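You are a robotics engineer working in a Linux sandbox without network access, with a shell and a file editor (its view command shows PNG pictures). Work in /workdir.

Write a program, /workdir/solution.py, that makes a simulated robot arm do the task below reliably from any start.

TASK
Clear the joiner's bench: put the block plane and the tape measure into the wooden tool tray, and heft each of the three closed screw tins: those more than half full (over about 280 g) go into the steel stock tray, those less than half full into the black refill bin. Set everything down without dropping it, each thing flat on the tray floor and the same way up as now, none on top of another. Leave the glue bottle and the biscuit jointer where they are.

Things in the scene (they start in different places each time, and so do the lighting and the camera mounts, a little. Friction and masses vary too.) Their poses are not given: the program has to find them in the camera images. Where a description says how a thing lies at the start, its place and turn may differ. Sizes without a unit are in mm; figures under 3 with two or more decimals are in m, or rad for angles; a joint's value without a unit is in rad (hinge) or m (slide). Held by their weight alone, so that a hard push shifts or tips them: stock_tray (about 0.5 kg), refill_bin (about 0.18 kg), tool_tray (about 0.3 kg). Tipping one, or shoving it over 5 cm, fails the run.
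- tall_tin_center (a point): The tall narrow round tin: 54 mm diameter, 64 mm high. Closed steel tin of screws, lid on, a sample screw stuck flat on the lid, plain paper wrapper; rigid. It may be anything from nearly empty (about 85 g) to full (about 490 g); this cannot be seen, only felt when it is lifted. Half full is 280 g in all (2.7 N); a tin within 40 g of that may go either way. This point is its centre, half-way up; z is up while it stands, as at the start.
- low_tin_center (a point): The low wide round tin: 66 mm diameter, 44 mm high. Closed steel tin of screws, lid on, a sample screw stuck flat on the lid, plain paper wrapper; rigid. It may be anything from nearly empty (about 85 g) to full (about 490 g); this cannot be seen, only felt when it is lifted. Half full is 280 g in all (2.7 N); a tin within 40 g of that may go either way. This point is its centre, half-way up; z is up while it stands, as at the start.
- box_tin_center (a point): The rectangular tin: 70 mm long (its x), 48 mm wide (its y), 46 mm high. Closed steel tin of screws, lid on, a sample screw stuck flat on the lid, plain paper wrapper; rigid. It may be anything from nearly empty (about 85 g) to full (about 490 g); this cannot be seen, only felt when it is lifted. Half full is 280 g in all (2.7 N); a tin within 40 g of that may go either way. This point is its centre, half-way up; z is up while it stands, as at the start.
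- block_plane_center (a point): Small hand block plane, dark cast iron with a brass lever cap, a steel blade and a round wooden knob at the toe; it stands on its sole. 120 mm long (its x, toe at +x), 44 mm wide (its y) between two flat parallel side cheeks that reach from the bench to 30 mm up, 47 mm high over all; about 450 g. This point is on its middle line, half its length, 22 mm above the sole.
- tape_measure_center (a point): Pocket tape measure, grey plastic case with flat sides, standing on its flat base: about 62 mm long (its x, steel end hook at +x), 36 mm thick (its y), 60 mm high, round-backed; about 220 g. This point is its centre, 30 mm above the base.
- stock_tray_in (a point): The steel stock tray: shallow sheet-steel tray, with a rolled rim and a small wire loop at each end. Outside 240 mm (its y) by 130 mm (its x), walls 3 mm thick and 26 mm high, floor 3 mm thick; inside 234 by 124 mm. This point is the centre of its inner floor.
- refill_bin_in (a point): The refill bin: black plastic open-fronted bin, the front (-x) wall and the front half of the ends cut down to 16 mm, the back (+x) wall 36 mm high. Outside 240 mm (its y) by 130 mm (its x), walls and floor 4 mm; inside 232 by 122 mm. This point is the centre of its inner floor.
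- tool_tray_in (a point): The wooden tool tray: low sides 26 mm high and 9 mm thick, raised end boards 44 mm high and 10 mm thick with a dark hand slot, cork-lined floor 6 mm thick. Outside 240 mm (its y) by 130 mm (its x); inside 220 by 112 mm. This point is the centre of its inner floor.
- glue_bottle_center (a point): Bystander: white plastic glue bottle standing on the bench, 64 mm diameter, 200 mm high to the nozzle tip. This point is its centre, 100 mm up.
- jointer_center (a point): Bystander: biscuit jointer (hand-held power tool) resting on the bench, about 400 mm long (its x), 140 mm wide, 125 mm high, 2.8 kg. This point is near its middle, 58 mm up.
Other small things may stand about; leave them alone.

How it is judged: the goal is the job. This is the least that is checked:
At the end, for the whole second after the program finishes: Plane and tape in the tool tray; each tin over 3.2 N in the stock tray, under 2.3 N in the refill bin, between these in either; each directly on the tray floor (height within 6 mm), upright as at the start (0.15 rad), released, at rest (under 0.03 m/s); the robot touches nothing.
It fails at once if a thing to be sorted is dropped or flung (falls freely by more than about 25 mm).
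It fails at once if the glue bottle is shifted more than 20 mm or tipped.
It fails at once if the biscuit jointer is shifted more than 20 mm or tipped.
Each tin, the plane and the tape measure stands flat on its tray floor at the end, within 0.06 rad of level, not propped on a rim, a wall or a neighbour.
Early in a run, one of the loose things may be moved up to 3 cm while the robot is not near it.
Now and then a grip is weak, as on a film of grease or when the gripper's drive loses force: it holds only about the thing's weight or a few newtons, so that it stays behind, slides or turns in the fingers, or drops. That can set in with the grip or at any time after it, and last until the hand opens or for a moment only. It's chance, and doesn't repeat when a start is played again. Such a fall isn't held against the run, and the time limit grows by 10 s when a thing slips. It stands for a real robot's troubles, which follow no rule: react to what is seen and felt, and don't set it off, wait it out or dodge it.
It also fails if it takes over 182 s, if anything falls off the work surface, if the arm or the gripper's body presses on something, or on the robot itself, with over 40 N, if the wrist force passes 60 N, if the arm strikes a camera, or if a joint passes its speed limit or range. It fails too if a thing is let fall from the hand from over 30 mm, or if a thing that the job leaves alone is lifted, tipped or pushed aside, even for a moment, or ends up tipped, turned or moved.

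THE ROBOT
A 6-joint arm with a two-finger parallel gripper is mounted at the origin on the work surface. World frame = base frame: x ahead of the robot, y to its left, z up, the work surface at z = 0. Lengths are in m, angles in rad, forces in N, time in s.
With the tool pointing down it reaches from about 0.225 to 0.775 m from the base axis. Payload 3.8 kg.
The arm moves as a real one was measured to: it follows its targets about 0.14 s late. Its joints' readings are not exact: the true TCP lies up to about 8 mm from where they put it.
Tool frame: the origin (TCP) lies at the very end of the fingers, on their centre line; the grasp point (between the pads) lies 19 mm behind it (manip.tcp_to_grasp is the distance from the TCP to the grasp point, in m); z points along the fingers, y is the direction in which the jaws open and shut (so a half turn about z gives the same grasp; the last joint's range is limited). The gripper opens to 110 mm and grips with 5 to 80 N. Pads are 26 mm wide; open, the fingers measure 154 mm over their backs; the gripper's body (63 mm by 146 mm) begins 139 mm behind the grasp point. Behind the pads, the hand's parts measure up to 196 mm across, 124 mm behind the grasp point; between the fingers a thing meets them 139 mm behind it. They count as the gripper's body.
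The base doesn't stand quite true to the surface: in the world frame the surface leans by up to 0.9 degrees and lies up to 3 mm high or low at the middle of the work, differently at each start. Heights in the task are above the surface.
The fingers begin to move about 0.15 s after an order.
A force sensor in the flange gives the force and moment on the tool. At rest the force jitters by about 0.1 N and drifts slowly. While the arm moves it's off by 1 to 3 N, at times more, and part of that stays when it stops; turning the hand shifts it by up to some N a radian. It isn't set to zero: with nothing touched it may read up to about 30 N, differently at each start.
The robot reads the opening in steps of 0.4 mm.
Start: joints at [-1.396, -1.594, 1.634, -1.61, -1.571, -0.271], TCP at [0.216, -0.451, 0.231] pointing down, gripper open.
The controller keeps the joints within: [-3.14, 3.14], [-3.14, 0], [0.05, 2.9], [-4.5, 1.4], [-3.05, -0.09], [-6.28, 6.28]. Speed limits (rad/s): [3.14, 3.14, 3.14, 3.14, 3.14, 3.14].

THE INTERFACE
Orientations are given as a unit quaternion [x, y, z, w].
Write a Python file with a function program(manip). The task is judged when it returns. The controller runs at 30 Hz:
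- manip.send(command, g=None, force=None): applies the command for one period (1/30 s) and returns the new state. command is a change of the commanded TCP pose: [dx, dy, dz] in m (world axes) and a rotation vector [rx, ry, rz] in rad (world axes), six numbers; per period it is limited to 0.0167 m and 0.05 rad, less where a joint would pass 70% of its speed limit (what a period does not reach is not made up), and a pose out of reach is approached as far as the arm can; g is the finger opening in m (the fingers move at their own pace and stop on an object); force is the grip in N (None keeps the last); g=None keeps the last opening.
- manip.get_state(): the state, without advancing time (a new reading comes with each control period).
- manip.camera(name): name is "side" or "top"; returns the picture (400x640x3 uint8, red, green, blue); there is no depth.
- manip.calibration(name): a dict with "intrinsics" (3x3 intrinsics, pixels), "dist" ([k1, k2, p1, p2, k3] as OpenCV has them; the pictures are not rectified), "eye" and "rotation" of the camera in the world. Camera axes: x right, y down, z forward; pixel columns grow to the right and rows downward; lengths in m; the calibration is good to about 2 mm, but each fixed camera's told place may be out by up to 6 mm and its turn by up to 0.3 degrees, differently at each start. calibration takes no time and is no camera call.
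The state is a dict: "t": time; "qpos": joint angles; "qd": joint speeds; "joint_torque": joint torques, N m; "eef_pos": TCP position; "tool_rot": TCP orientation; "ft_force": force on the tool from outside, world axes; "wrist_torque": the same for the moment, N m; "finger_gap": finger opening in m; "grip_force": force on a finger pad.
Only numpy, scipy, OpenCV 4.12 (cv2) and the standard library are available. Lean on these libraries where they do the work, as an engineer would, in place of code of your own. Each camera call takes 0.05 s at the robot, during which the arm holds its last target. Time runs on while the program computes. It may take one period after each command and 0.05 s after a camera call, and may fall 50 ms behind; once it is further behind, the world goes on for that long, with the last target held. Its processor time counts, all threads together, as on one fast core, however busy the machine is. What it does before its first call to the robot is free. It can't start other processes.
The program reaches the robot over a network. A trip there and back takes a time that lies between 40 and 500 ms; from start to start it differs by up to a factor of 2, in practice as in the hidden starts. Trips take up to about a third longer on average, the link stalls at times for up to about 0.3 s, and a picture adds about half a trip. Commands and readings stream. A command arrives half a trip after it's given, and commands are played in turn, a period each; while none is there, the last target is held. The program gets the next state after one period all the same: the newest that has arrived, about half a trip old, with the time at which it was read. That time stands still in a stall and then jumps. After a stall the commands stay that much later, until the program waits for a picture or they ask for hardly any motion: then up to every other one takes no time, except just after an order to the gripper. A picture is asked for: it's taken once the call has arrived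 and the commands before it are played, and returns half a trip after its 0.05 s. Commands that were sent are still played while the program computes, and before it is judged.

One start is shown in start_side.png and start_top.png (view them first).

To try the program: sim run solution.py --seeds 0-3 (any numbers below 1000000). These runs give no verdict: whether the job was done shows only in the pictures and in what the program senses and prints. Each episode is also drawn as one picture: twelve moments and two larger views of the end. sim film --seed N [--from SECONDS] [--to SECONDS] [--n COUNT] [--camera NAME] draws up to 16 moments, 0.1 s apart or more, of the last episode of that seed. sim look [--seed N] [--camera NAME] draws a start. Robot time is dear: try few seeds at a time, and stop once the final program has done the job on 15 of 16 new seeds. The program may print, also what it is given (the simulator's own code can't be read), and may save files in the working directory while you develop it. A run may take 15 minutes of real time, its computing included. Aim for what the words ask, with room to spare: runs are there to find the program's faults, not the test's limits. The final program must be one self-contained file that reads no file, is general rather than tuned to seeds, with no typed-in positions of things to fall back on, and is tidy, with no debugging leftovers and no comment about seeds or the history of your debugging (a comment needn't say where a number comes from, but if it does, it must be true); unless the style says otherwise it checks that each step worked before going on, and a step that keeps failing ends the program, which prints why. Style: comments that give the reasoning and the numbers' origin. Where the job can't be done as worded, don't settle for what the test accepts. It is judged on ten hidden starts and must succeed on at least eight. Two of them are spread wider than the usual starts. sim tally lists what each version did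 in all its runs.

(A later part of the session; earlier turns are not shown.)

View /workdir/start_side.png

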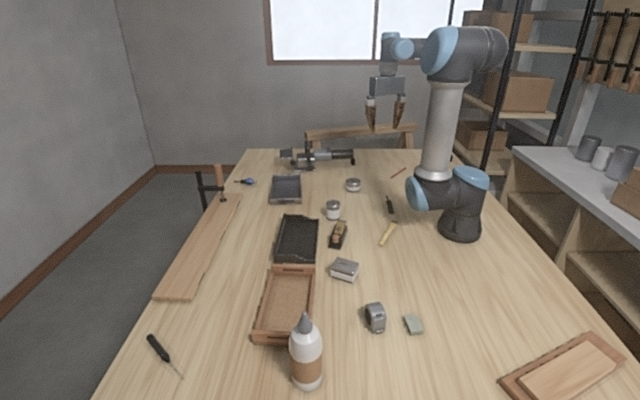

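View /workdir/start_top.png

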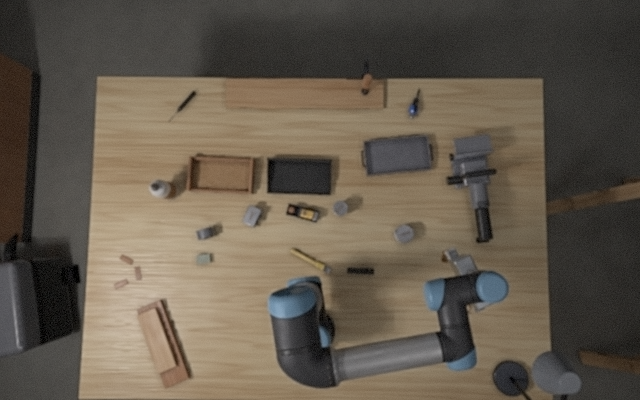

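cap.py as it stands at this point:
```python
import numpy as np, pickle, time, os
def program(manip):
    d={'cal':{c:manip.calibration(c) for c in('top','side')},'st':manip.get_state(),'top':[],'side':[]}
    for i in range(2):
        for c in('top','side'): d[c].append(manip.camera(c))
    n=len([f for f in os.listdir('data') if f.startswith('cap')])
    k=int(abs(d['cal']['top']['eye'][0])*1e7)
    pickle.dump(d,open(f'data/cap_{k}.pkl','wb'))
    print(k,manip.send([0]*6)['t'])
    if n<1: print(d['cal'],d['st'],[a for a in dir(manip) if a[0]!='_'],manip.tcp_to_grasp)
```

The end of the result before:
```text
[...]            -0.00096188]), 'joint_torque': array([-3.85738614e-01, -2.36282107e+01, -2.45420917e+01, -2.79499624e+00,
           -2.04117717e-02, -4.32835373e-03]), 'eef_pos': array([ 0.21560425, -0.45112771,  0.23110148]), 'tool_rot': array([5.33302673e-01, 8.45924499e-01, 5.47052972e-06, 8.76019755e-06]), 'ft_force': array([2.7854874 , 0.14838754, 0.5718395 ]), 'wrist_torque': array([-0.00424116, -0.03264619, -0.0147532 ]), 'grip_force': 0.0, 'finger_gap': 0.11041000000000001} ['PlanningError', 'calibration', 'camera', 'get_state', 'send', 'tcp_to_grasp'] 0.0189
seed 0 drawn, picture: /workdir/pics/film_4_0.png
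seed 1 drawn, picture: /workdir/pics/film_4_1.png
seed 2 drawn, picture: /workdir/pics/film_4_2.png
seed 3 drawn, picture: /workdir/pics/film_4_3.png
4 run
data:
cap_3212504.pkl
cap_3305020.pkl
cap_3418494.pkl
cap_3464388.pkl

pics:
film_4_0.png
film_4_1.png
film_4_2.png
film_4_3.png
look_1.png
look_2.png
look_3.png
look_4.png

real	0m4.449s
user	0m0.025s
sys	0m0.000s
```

```bash
cd /workdir; sim run cap.py --seeds 4-23 > cap.log; python3 - <<E
import re,os
t=open('cap.log').read()
for s,k in re.findall(r'seed (\d+): ran.*?printed:\s+(\d+)',t,re.S)+[(0,3418494),(1,3464388),(2,3305020),(3,3212504)]:
    os.rename(f'data/cap_{k}.pkl',f'data/s{s}.pkl')
E
ls data; python3 - <<E
import pickle,cv2,numpy as np
out=[]
for s in (0,1,2,5):
    d=pickle.load(open(f'data/s{s}.pkl','rb'))
    print(np.std(d['top'][0].astype(float)-d['top'][1])/1.41,np.std(d['side'][0].astype(float)-d['side'][1])/1.41)
    out.append(cv2.resize(d['top'][0][150:270,120:520,::-1],None,fx=4,fy=4,interpolation=cv2.INTER_CUBIC))
cv2.imwrite('m.png',np.vstack(out))
out=[]
for s in (0,1,2,5):
    d=pickle.load(open(f'data/s{s}.pkl','rb'))
    out.append(cv2.resize(d['side'][0][130:380,220:420,::-1],None,fx=4,fy=4,interpolation=cv2.INTER_CUBIC))
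cv2.imwrite('m2.png',np.vstack([np.hstack(out[:2]),np.hstack(out[2:])]))
E
```

View /workdir/m.png

View /workdir/m2.png

```text
s0.pkl
s1.pkl
s10.pkl
s11.pkl
s12.pkl
s13.pkl
s14.pkl
s15.pkl
s16.pkl
s17.pkl
s18.pkl
s19.pkl
s2.pkl
s20.pkl
s21.pkl
s22.pkl
s23.pkl
s3.pkl
s4.pkl
s5.pkl
s6.pkl
s7.pkl
s8.pkl
s9.pkl
2.866896394551608 2.202687039703095
2.8250892322579073 2.1522637158404074
3.0950569011815547 2.085010667848784
2.935104924702773 2.1137355426438367
```

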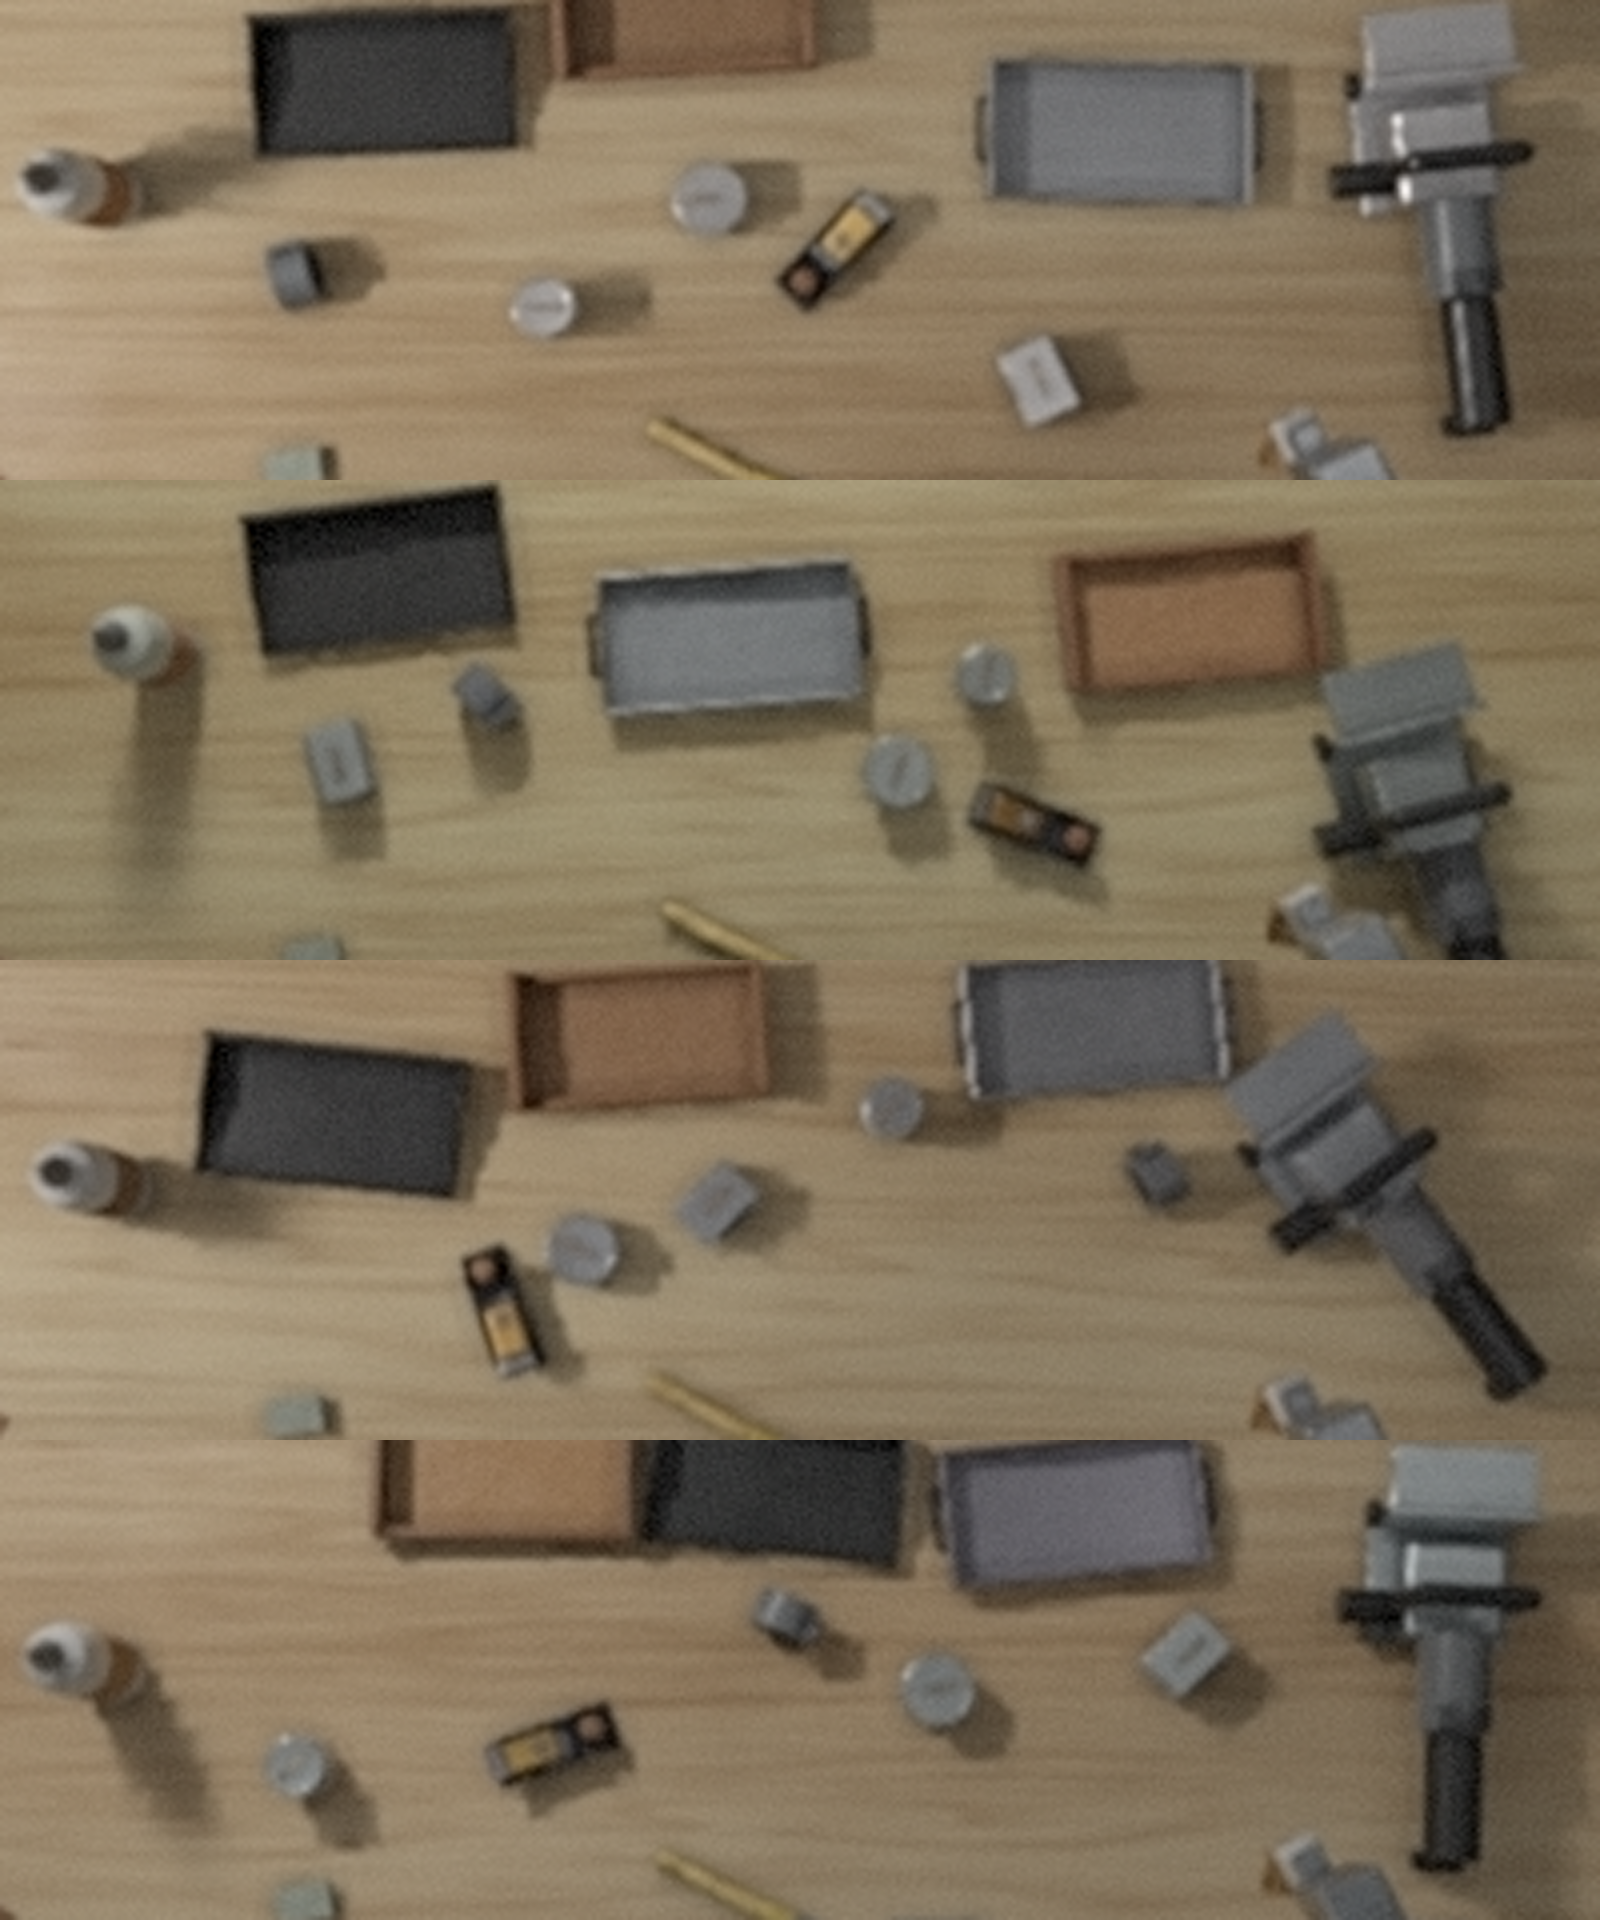

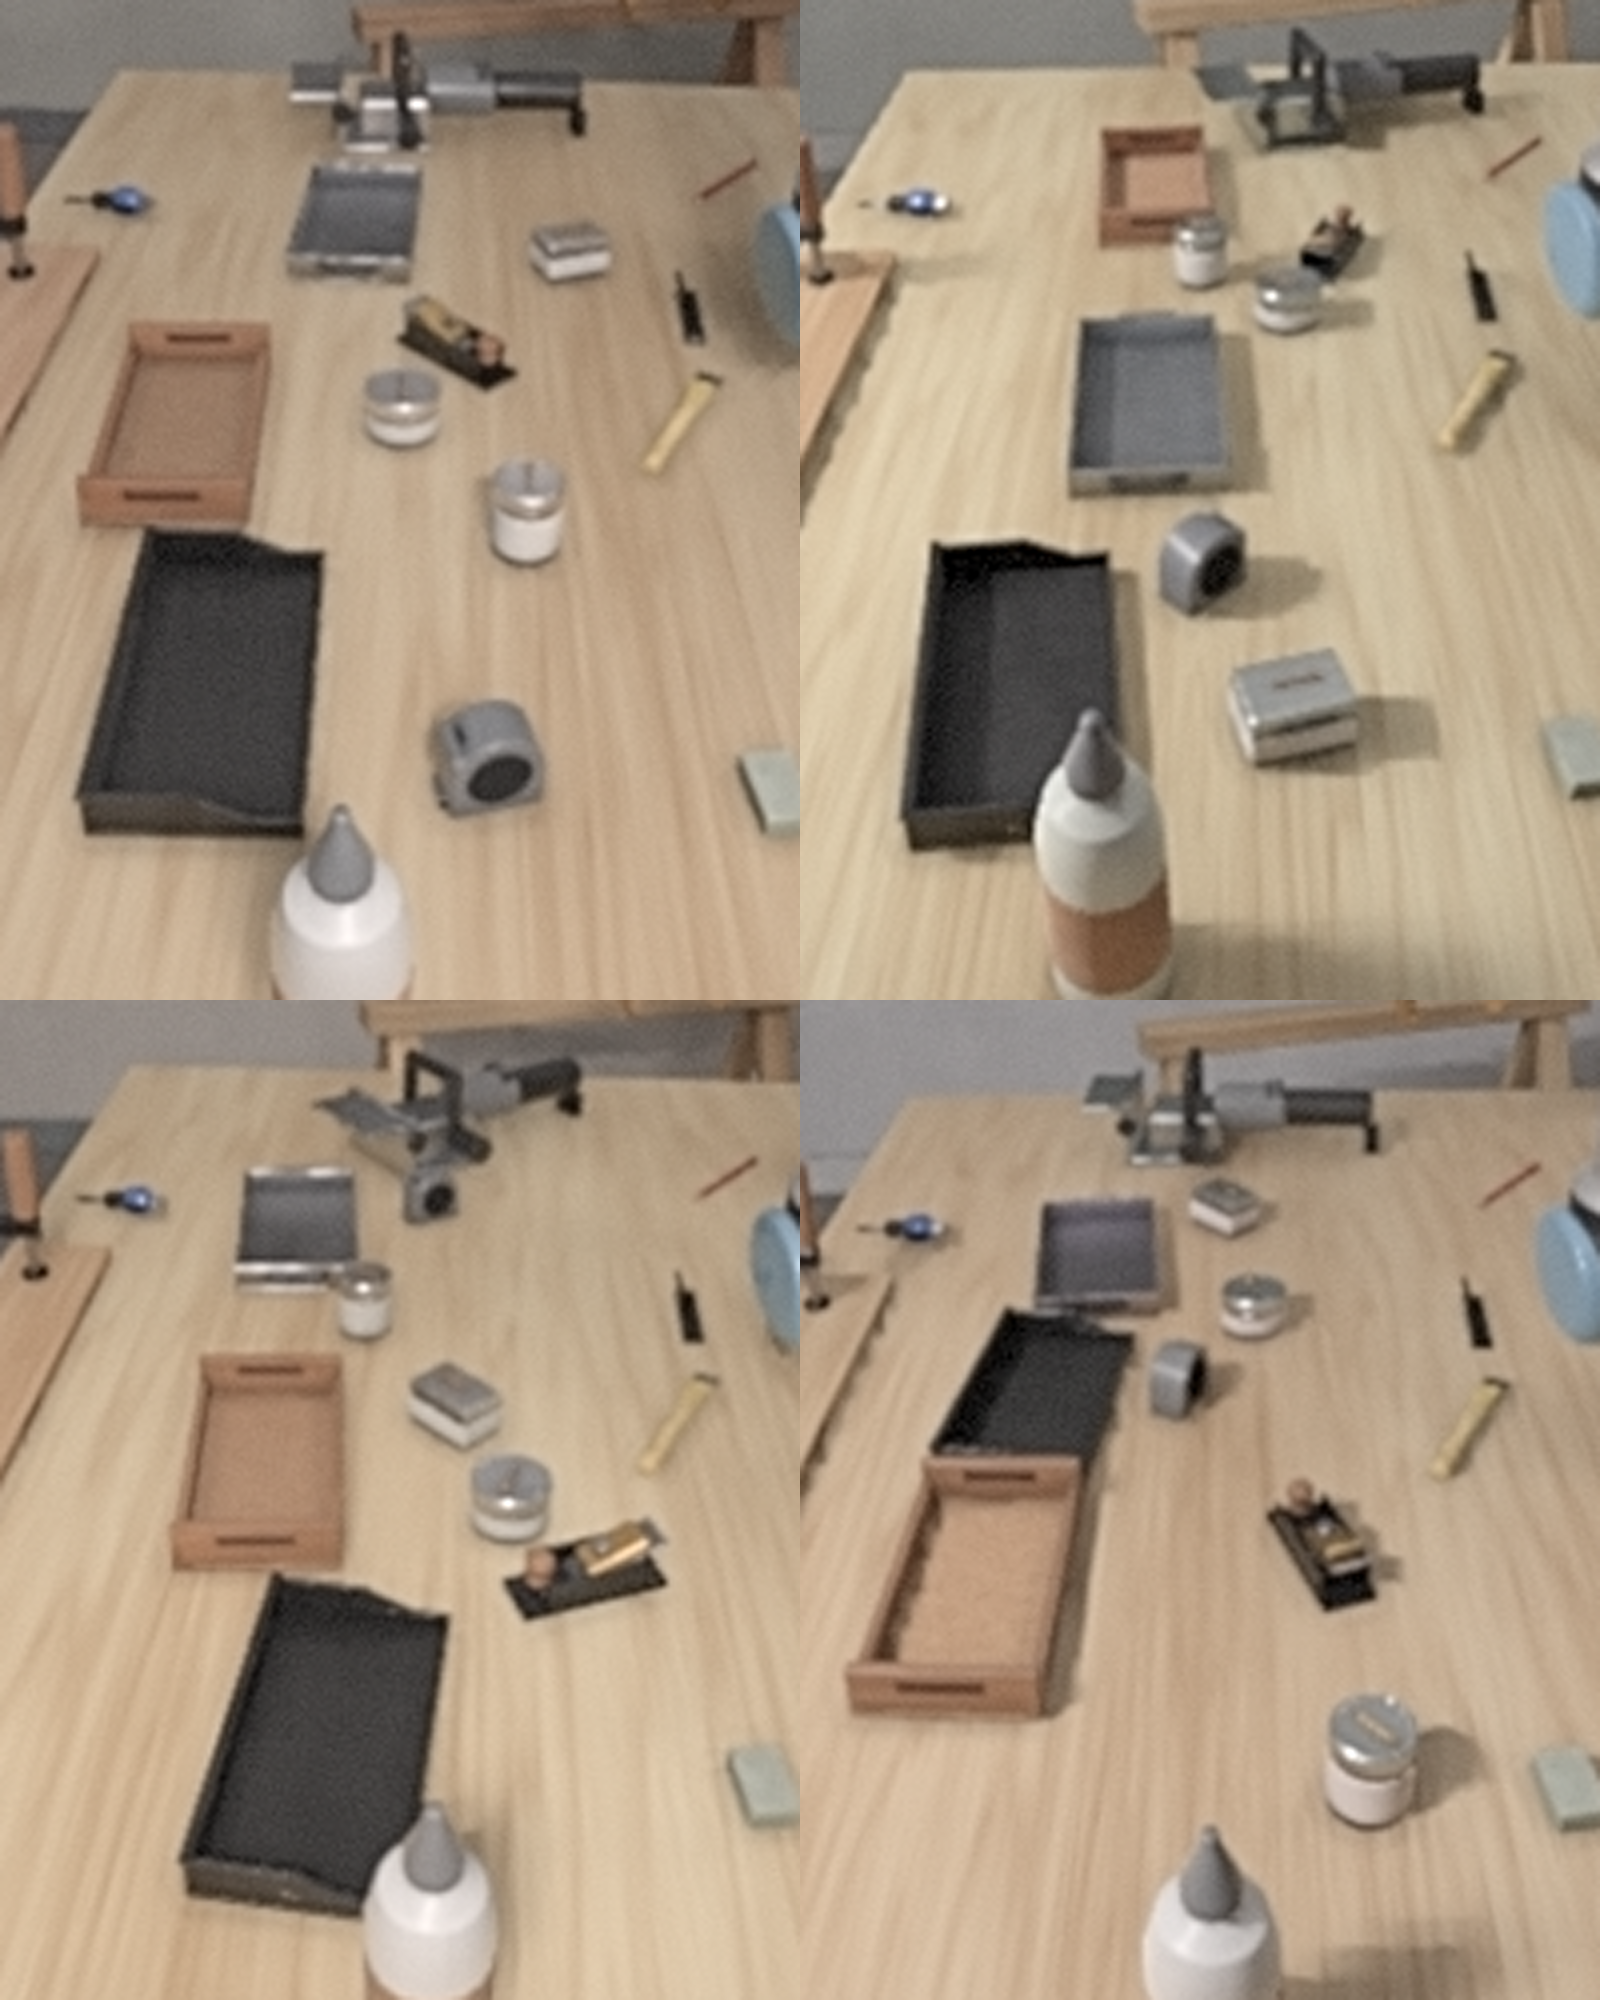

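```bash
cd /workdir; cat > ex1.py <<E
import numpy as np, pickle
def program(m):
    s=m.get_state(); log=[]; pics=[]
    cur=np.r_[s['eef_pos'],np.radians(25.54)]
    tag=['']
    def send(d,g=None):
        s=m.send([d[0],d[1],d[2],0,0,d[3]],g); log.append((tag[0],cur.copy(),s)); return s
    def move(p,T,g=None):
        p=np.array(p,float); a=cur.copy(); n=int(T*30)
        for i in range(1,n+1):
            u=i/n; u=u*u*(3-2*u); q=a+(p-a)*u; d=q-cur; cur[:]=q; send(d,g)
    def wait(T):
        for i in range(int(T*30)): s=send(np.zeros(4))
        return s
    def snap():
        wait(.4); t=m.camera('top'); sd=m.camera('side'); pics.append((t,sd,wait(.1)))
    snap()
    move([.40,-.28,.20,0],1.5); move([.40,-.28,.10,0],.7); snap()
    move([.42,0,.10,0],1.5); snap()
    move([.42,0,.10,np.pi/2],1.8); snap()
    move([.42,0.25,.10,np.pi/2],1.5); snap()
    move([.42,0.25,.10,0],1.8); snap()
    move([.42,0.25,.10,0],.5,g=0.04);wait(1); snap()
    for dz,T in((.006,.5),(.006,1.5),(.02,.6),(.02,2)):
        for sg in (1,-1,1,-1):
            tag[0]=f'{dz*sg} {T}'; move(cur+[0,0,dz*sg,0],T); tag[0]='w'; wait(1.2)
    move([.25,.62,.32,0],3,g=.11) if 0 else None
    pickle.dump((log,pics,{c:m.calibration(c) for c in('top','side')}),open('data/ex1.pkl','wb'))
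E
sim run ex1.py --seeds 5; python3 - <<E
import pickle,cv2,numpy as np
log,pics,cal=pickle.load(open('data/ex1.pkl','rb'))
o=[np.hstack([cv2.resize(p[0][120:330,170:480],None,fx=2.5,fy=2.5,interpolation=cv2.INTER_CUBIC),cv2.resize(p[1][70:280,210:520],None,fx=2.5,fy=2.5,interpolation=cv2.INTER_CUBIC)]) for p in pics]
cv2.imwrite('m.png',np.vstack(o[:4])[...,::-1]);cv2.imwrite('m2.png',np.vstack(o[4:])[...,::-1])
import itertools
for k,g in itertools.groupby(log,key=lambda l:l[0]):
    g=list(g); F=np.array([l[2]['ft_force'] for l in g]);T=np.array([l[2]['joint_torque'] for l in g])
    print(k,round(g[-1][2]['t'],1),F[-15:].mean(0).round(2),F[-15:].std(0).round(2),F[:,2].min().round(2),F[:,2].max().round(2),T[-15:].mean(0).round(2),((g[-1][2]['eef_pos']-g[-1][1][:3])*1e3).round(2))
E
```

View /workdir/m.png

View /workdir/m2.png

```text
seed 5: ran (55.06 s)
  peaks (forces smoothed over 0.04 s; joint_speed as a share of its limit): {'wrist_N': 1.75, 'joint_speed': 0.41}
seed 5 drawn, picture: /workdir/pics/film_25_5.png
1 run
 16.1 [ 2.27 -7.41 -1.72] [0.18 0.18 0.17] -3.04 0.5 [-2.600e-01 -2.393e+01 -2.286e+01 -2.780e+00 -0.000e+00  1.000e-02] [-0.02  0.01 -0.01]
0.006 0.5 16.6 [ 2.46 -7.3  -1.72] [0.28 0.26 0.2 ] -2.04 -1.39 [ -0.25 -24.05 -23.05  -2.77  -0.03  -0.  ] [-0.02  0.01 -2.21]
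w 17.8 [ 2.13 -6.96 -1.28] [0.21 0.11 0.15] -1.65 -0.72 [-2.500e-01 -2.381e+01 -2.301e+01 -2.780e+00 -1.000e-02 -0.000e+00] [-0.01  0.   -0.01]
-0.006 0.5 18.3 [ 2.13 -6.98 -1.08] [0.36 0.23 0.18] -1.4 -0.86 [-2.700e-01 -2.369e+01 -2.282e+01 -2.800e+00 -1.000e-02  0.000e+00] [-0.01  0.    2.31]
w 19.5 [ 2.22 -6.7  -1.04] [0.17 0.17 0.1 ] -1.33 -0.62 [-2.600e-01 -2.393e+01 -2.288e+01 -2.780e+00 -2.000e-02  1.000e-02] [-0.02  0.01 -0.01]
0.006 0.5 20.0 [ 2.4  -6.71 -1.22] [0.27 0.26 0.19] -1.59 -0.87 [-2.300e-01 -2.403e+01 -2.305e+01 -2.770e+00 -1.000e-02 -0.000e+00] [-0.    0.01 -2.32]
w 21.2 [ 2.23 -6.85 -1.39] [0.16 0.21 0.15] -1.83 -1.07 [-2.500e-01 -2.381e+01 -2.300e+01 -2.790e+00 -2.000e-02  0.000e+00] [-0.01 -0.   -0.01]
-0.006 0.5 21.7 [ 2.36 -6.78 -1.19] [0.2  0.21 0.28] -1.79 -0.89 [-2.600e-01 -2.368e+01 -2.281e+01 -2.790e+00 -1.000e-02  1.000e-02] [-0.01  0.    2.45]
w 22.9 [ 2.52 -6.64 -1.3 ] [0.15 0.16 0.18] -1.85 -0.86 [ -0.25 -23.94 -22.88  -2.79  -0.03  -0.  ] [-0.  0. -0.]
0.006 1.5 24.4 [ 2.03 -7.27 -1.5 ] [0.19 0.22 0.19] -2.03 -1.04 [-2.500e-01 -2.381e+01 -2.293e+01 -2.780e+00 -3.000e-02  1.000e-02] [ 0.01  0.   -0.4 ]
w 25.6 [ 2.08 -7.12 -1.67] [0.17 0.1  0.18] -1.99 -1.36 [ -0.24 -23.79 -23.01  -2.78  -0.03  -0.  ] [-0.01  0.    0.  ]
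-0.006 1.5 27.1 [ 2.33 -6.68 -1.21] [0.25 0.18 0.18] -2.12 -0.87 [ -0.25 -23.92 -22.94  -2.78  -0.03   0.  ] [-0.01 -0.    0.35]
w 28.3 [ 2.25 -6.66 -1.33] [0.18 0.15 0.2 ] -1.62 -0.84 [-2.500e-01 -2.393e+01 -2.287e+01 -2.810e+00 -3.000e-02  1.000e-02] [-0.   -0.01 -0.01]
0.006 1.5 29.8 [ 1.96 -6.93 -1.44] [0.3  0.18 0.16] -1.84 -0.93 [-2.500e-01 -2.381e+01 -2.293e+01 -2.780e+00 -4.000e-02 -1.000e-02] [-0.01 -0.   -0.4 ]
w 31.0 [ 2.03 -7.07 -1.26] [0.09 0.2  0.13] -1.74 -0.99 [ -0.25 -23.8  -23.    -2.79  -0.03  -0.  ] [ 0. -0.  0.]
-0.006 1.5 32.5 [ 2.2  -7.03 -1.07] [0.14 0.27 0.15] -1.83 -0.85 [-2.500e-01 -2.392e+01 -2.294e+01 -2.780e+00 -2.000e-02  0.000e+00] [-0.01 -0.01  0.35]
w 33.7 [ 2.2  -7.21 -1.04] [0.17 0.22 0.19] -1.51 -0.68 [-2.400e-01 -2.393e+01 -2.287e+01 -2.790e+00 -3.000e-02 -1.000e-02] [-0.01  0.   -0.01]
0.02 0.6 34.3 [ 2.28 -6.87 -1.25] [0.22 0.48 0.29] -1.89 -0.78 [-2.200e-01 -2.424e+01 -2.345e+01 -2.760e+00 -2.000e-02 -1.000e-02] [-0.06 -0.02 -8.92]
w 35.5 [ 2.25 -6.75 -1.62] [0.14 0.26 0.18] -2.08 -0.94 [-2.400e-01 -2.354e+01 -2.329e+01 -2.800e+00 -2.000e-02 -0.000e+00] [-0.01  0.   -0.01]
-0.02 0.6 36.1 [ 2.37 -6.67 -1.25] [0.37 0.25 0.39] -1.98 -0.61 [-2.800e-01 -2.330e+01 -2.277e+01 -2.800e+00 -3.000e-02  1.000e-02] [-0.02  0.01  5.5 ]
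w 37.2 [ 2.56 -6.56 -1.04] [0.16 0.18 0.19] -1.7 -0.68 [-2.600e-01 -2.392e+01 -2.288e+01 -2.780e+00 -2.000e-02  0.000e+00] [-0.01  0.   -0.01]
0.02 0.6 37.9 [ 2.33 -6.62 -1.4 ] [0.27 0.21 0.3 ] -1.95 -0.92 [ -0.25 -24.31 -23.43  -2.76  -0.03  -0.  ] [-4.000e-02 -1.000e-02 -1.203e+01]
w 39.1 [ 1.98 -6.94 -1.62] [0.16 0.15 0.26] -2.14 -0.7 [ -0.25 -23.55 -23.3   -2.78  -0.03   0.  ] [-0.01 -0.01 -0.  ]
-0.02 0.6 39.7 [ 2.13 -6.77 -1.04] [0.26 0.38 0.35] -1.73 -0.53 [-2.700e-01 -2.329e+01 -2.277e+01 -2.800e+00 -2.000e-02  0.000e+00] [-0.02 -0.01  5.86]
w 40.9 [ 2.36 -6.85 -0.91] [0.18 0.16 0.16] -1.81 -0.66 [ -0.26 -23.93 -22.86  -2.79  -0.03  -0.  ] [-0.01 -0.   -0.01]
0.02 2 42.9 [ 1.9  -6.92 -1.62] [0.18 0.2  0.32] -2.23 -0.49 [-2.400e-01 -2.352e+01 -2.314e+01 -2.790e+00 -2.000e-02  0.000e+00] [-0.01 -0.01 -0.65]
w 44.1 [ 2.07 -6.85 -1.9 ] [0.2  0.19 0.15] -2.16 -1.47 [ -0.24 -23.55 -23.3   -2.77  -0.03  -0.  ] [-0.01  0.   -0.  ]
-0.02 2 46.1 [ 2.37 -6.99 -1.03] [0.32 0.29 0.17] -2.11 -0.3 [-2.500e-01 -2.395e+01 -2.305e+01 -2.780e+00 -2.000e-02  1.000e-02] [-0.01 -0.01  0.64]
w 47.3 [ 2.03 -6.98 -0.97] [0.12 0.17 0.11] -1.24 -0.73 [-2.500e-01 -2.393e+01 -2.287e+01 -2.790e+00 -2.000e-02 -0.000e+00] [-0.02  0.01 -0.  ]
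0.02 2 49.3 [ 2.   -7.08 -1.63] [0.29 0.37 0.29] -2.05 -0.51 [-2.400e-01 -2.353e+01 -2.315e+01 -2.780e+00 -1.000e-02 -1.000e-02] [-0.01  0.01 -0.87]
w 50.5 [ 1.75 -7.23 -1.69] [0.13 0.18 0.17] -2.06 -1.3 [-2.500e-01 -2.355e+01 -2.329e+01 -2.800e+00 -3.000e-02  1.000e-02] [-0.02  0.01 -0.01]
-0.02 2 52.5 [ 2.1  -6.87 -1.15] [0.32 0.21 0.26] -2.1 -0.48 [-2.500e-01 -2.396e+01 -2.303e+01 -2.770e+00 -2.000e-02  1.000e-02] [-0.02  0.    0.63]
w 53.7 [ 2.07 -7.21 -1.24] [0.16 0.15 0.18] -1.79 -0.89 [ -0.25 -23.92 -22.88  -2.78  -0.03   0.  ] [-0.01 -0.   -0.  ]
```

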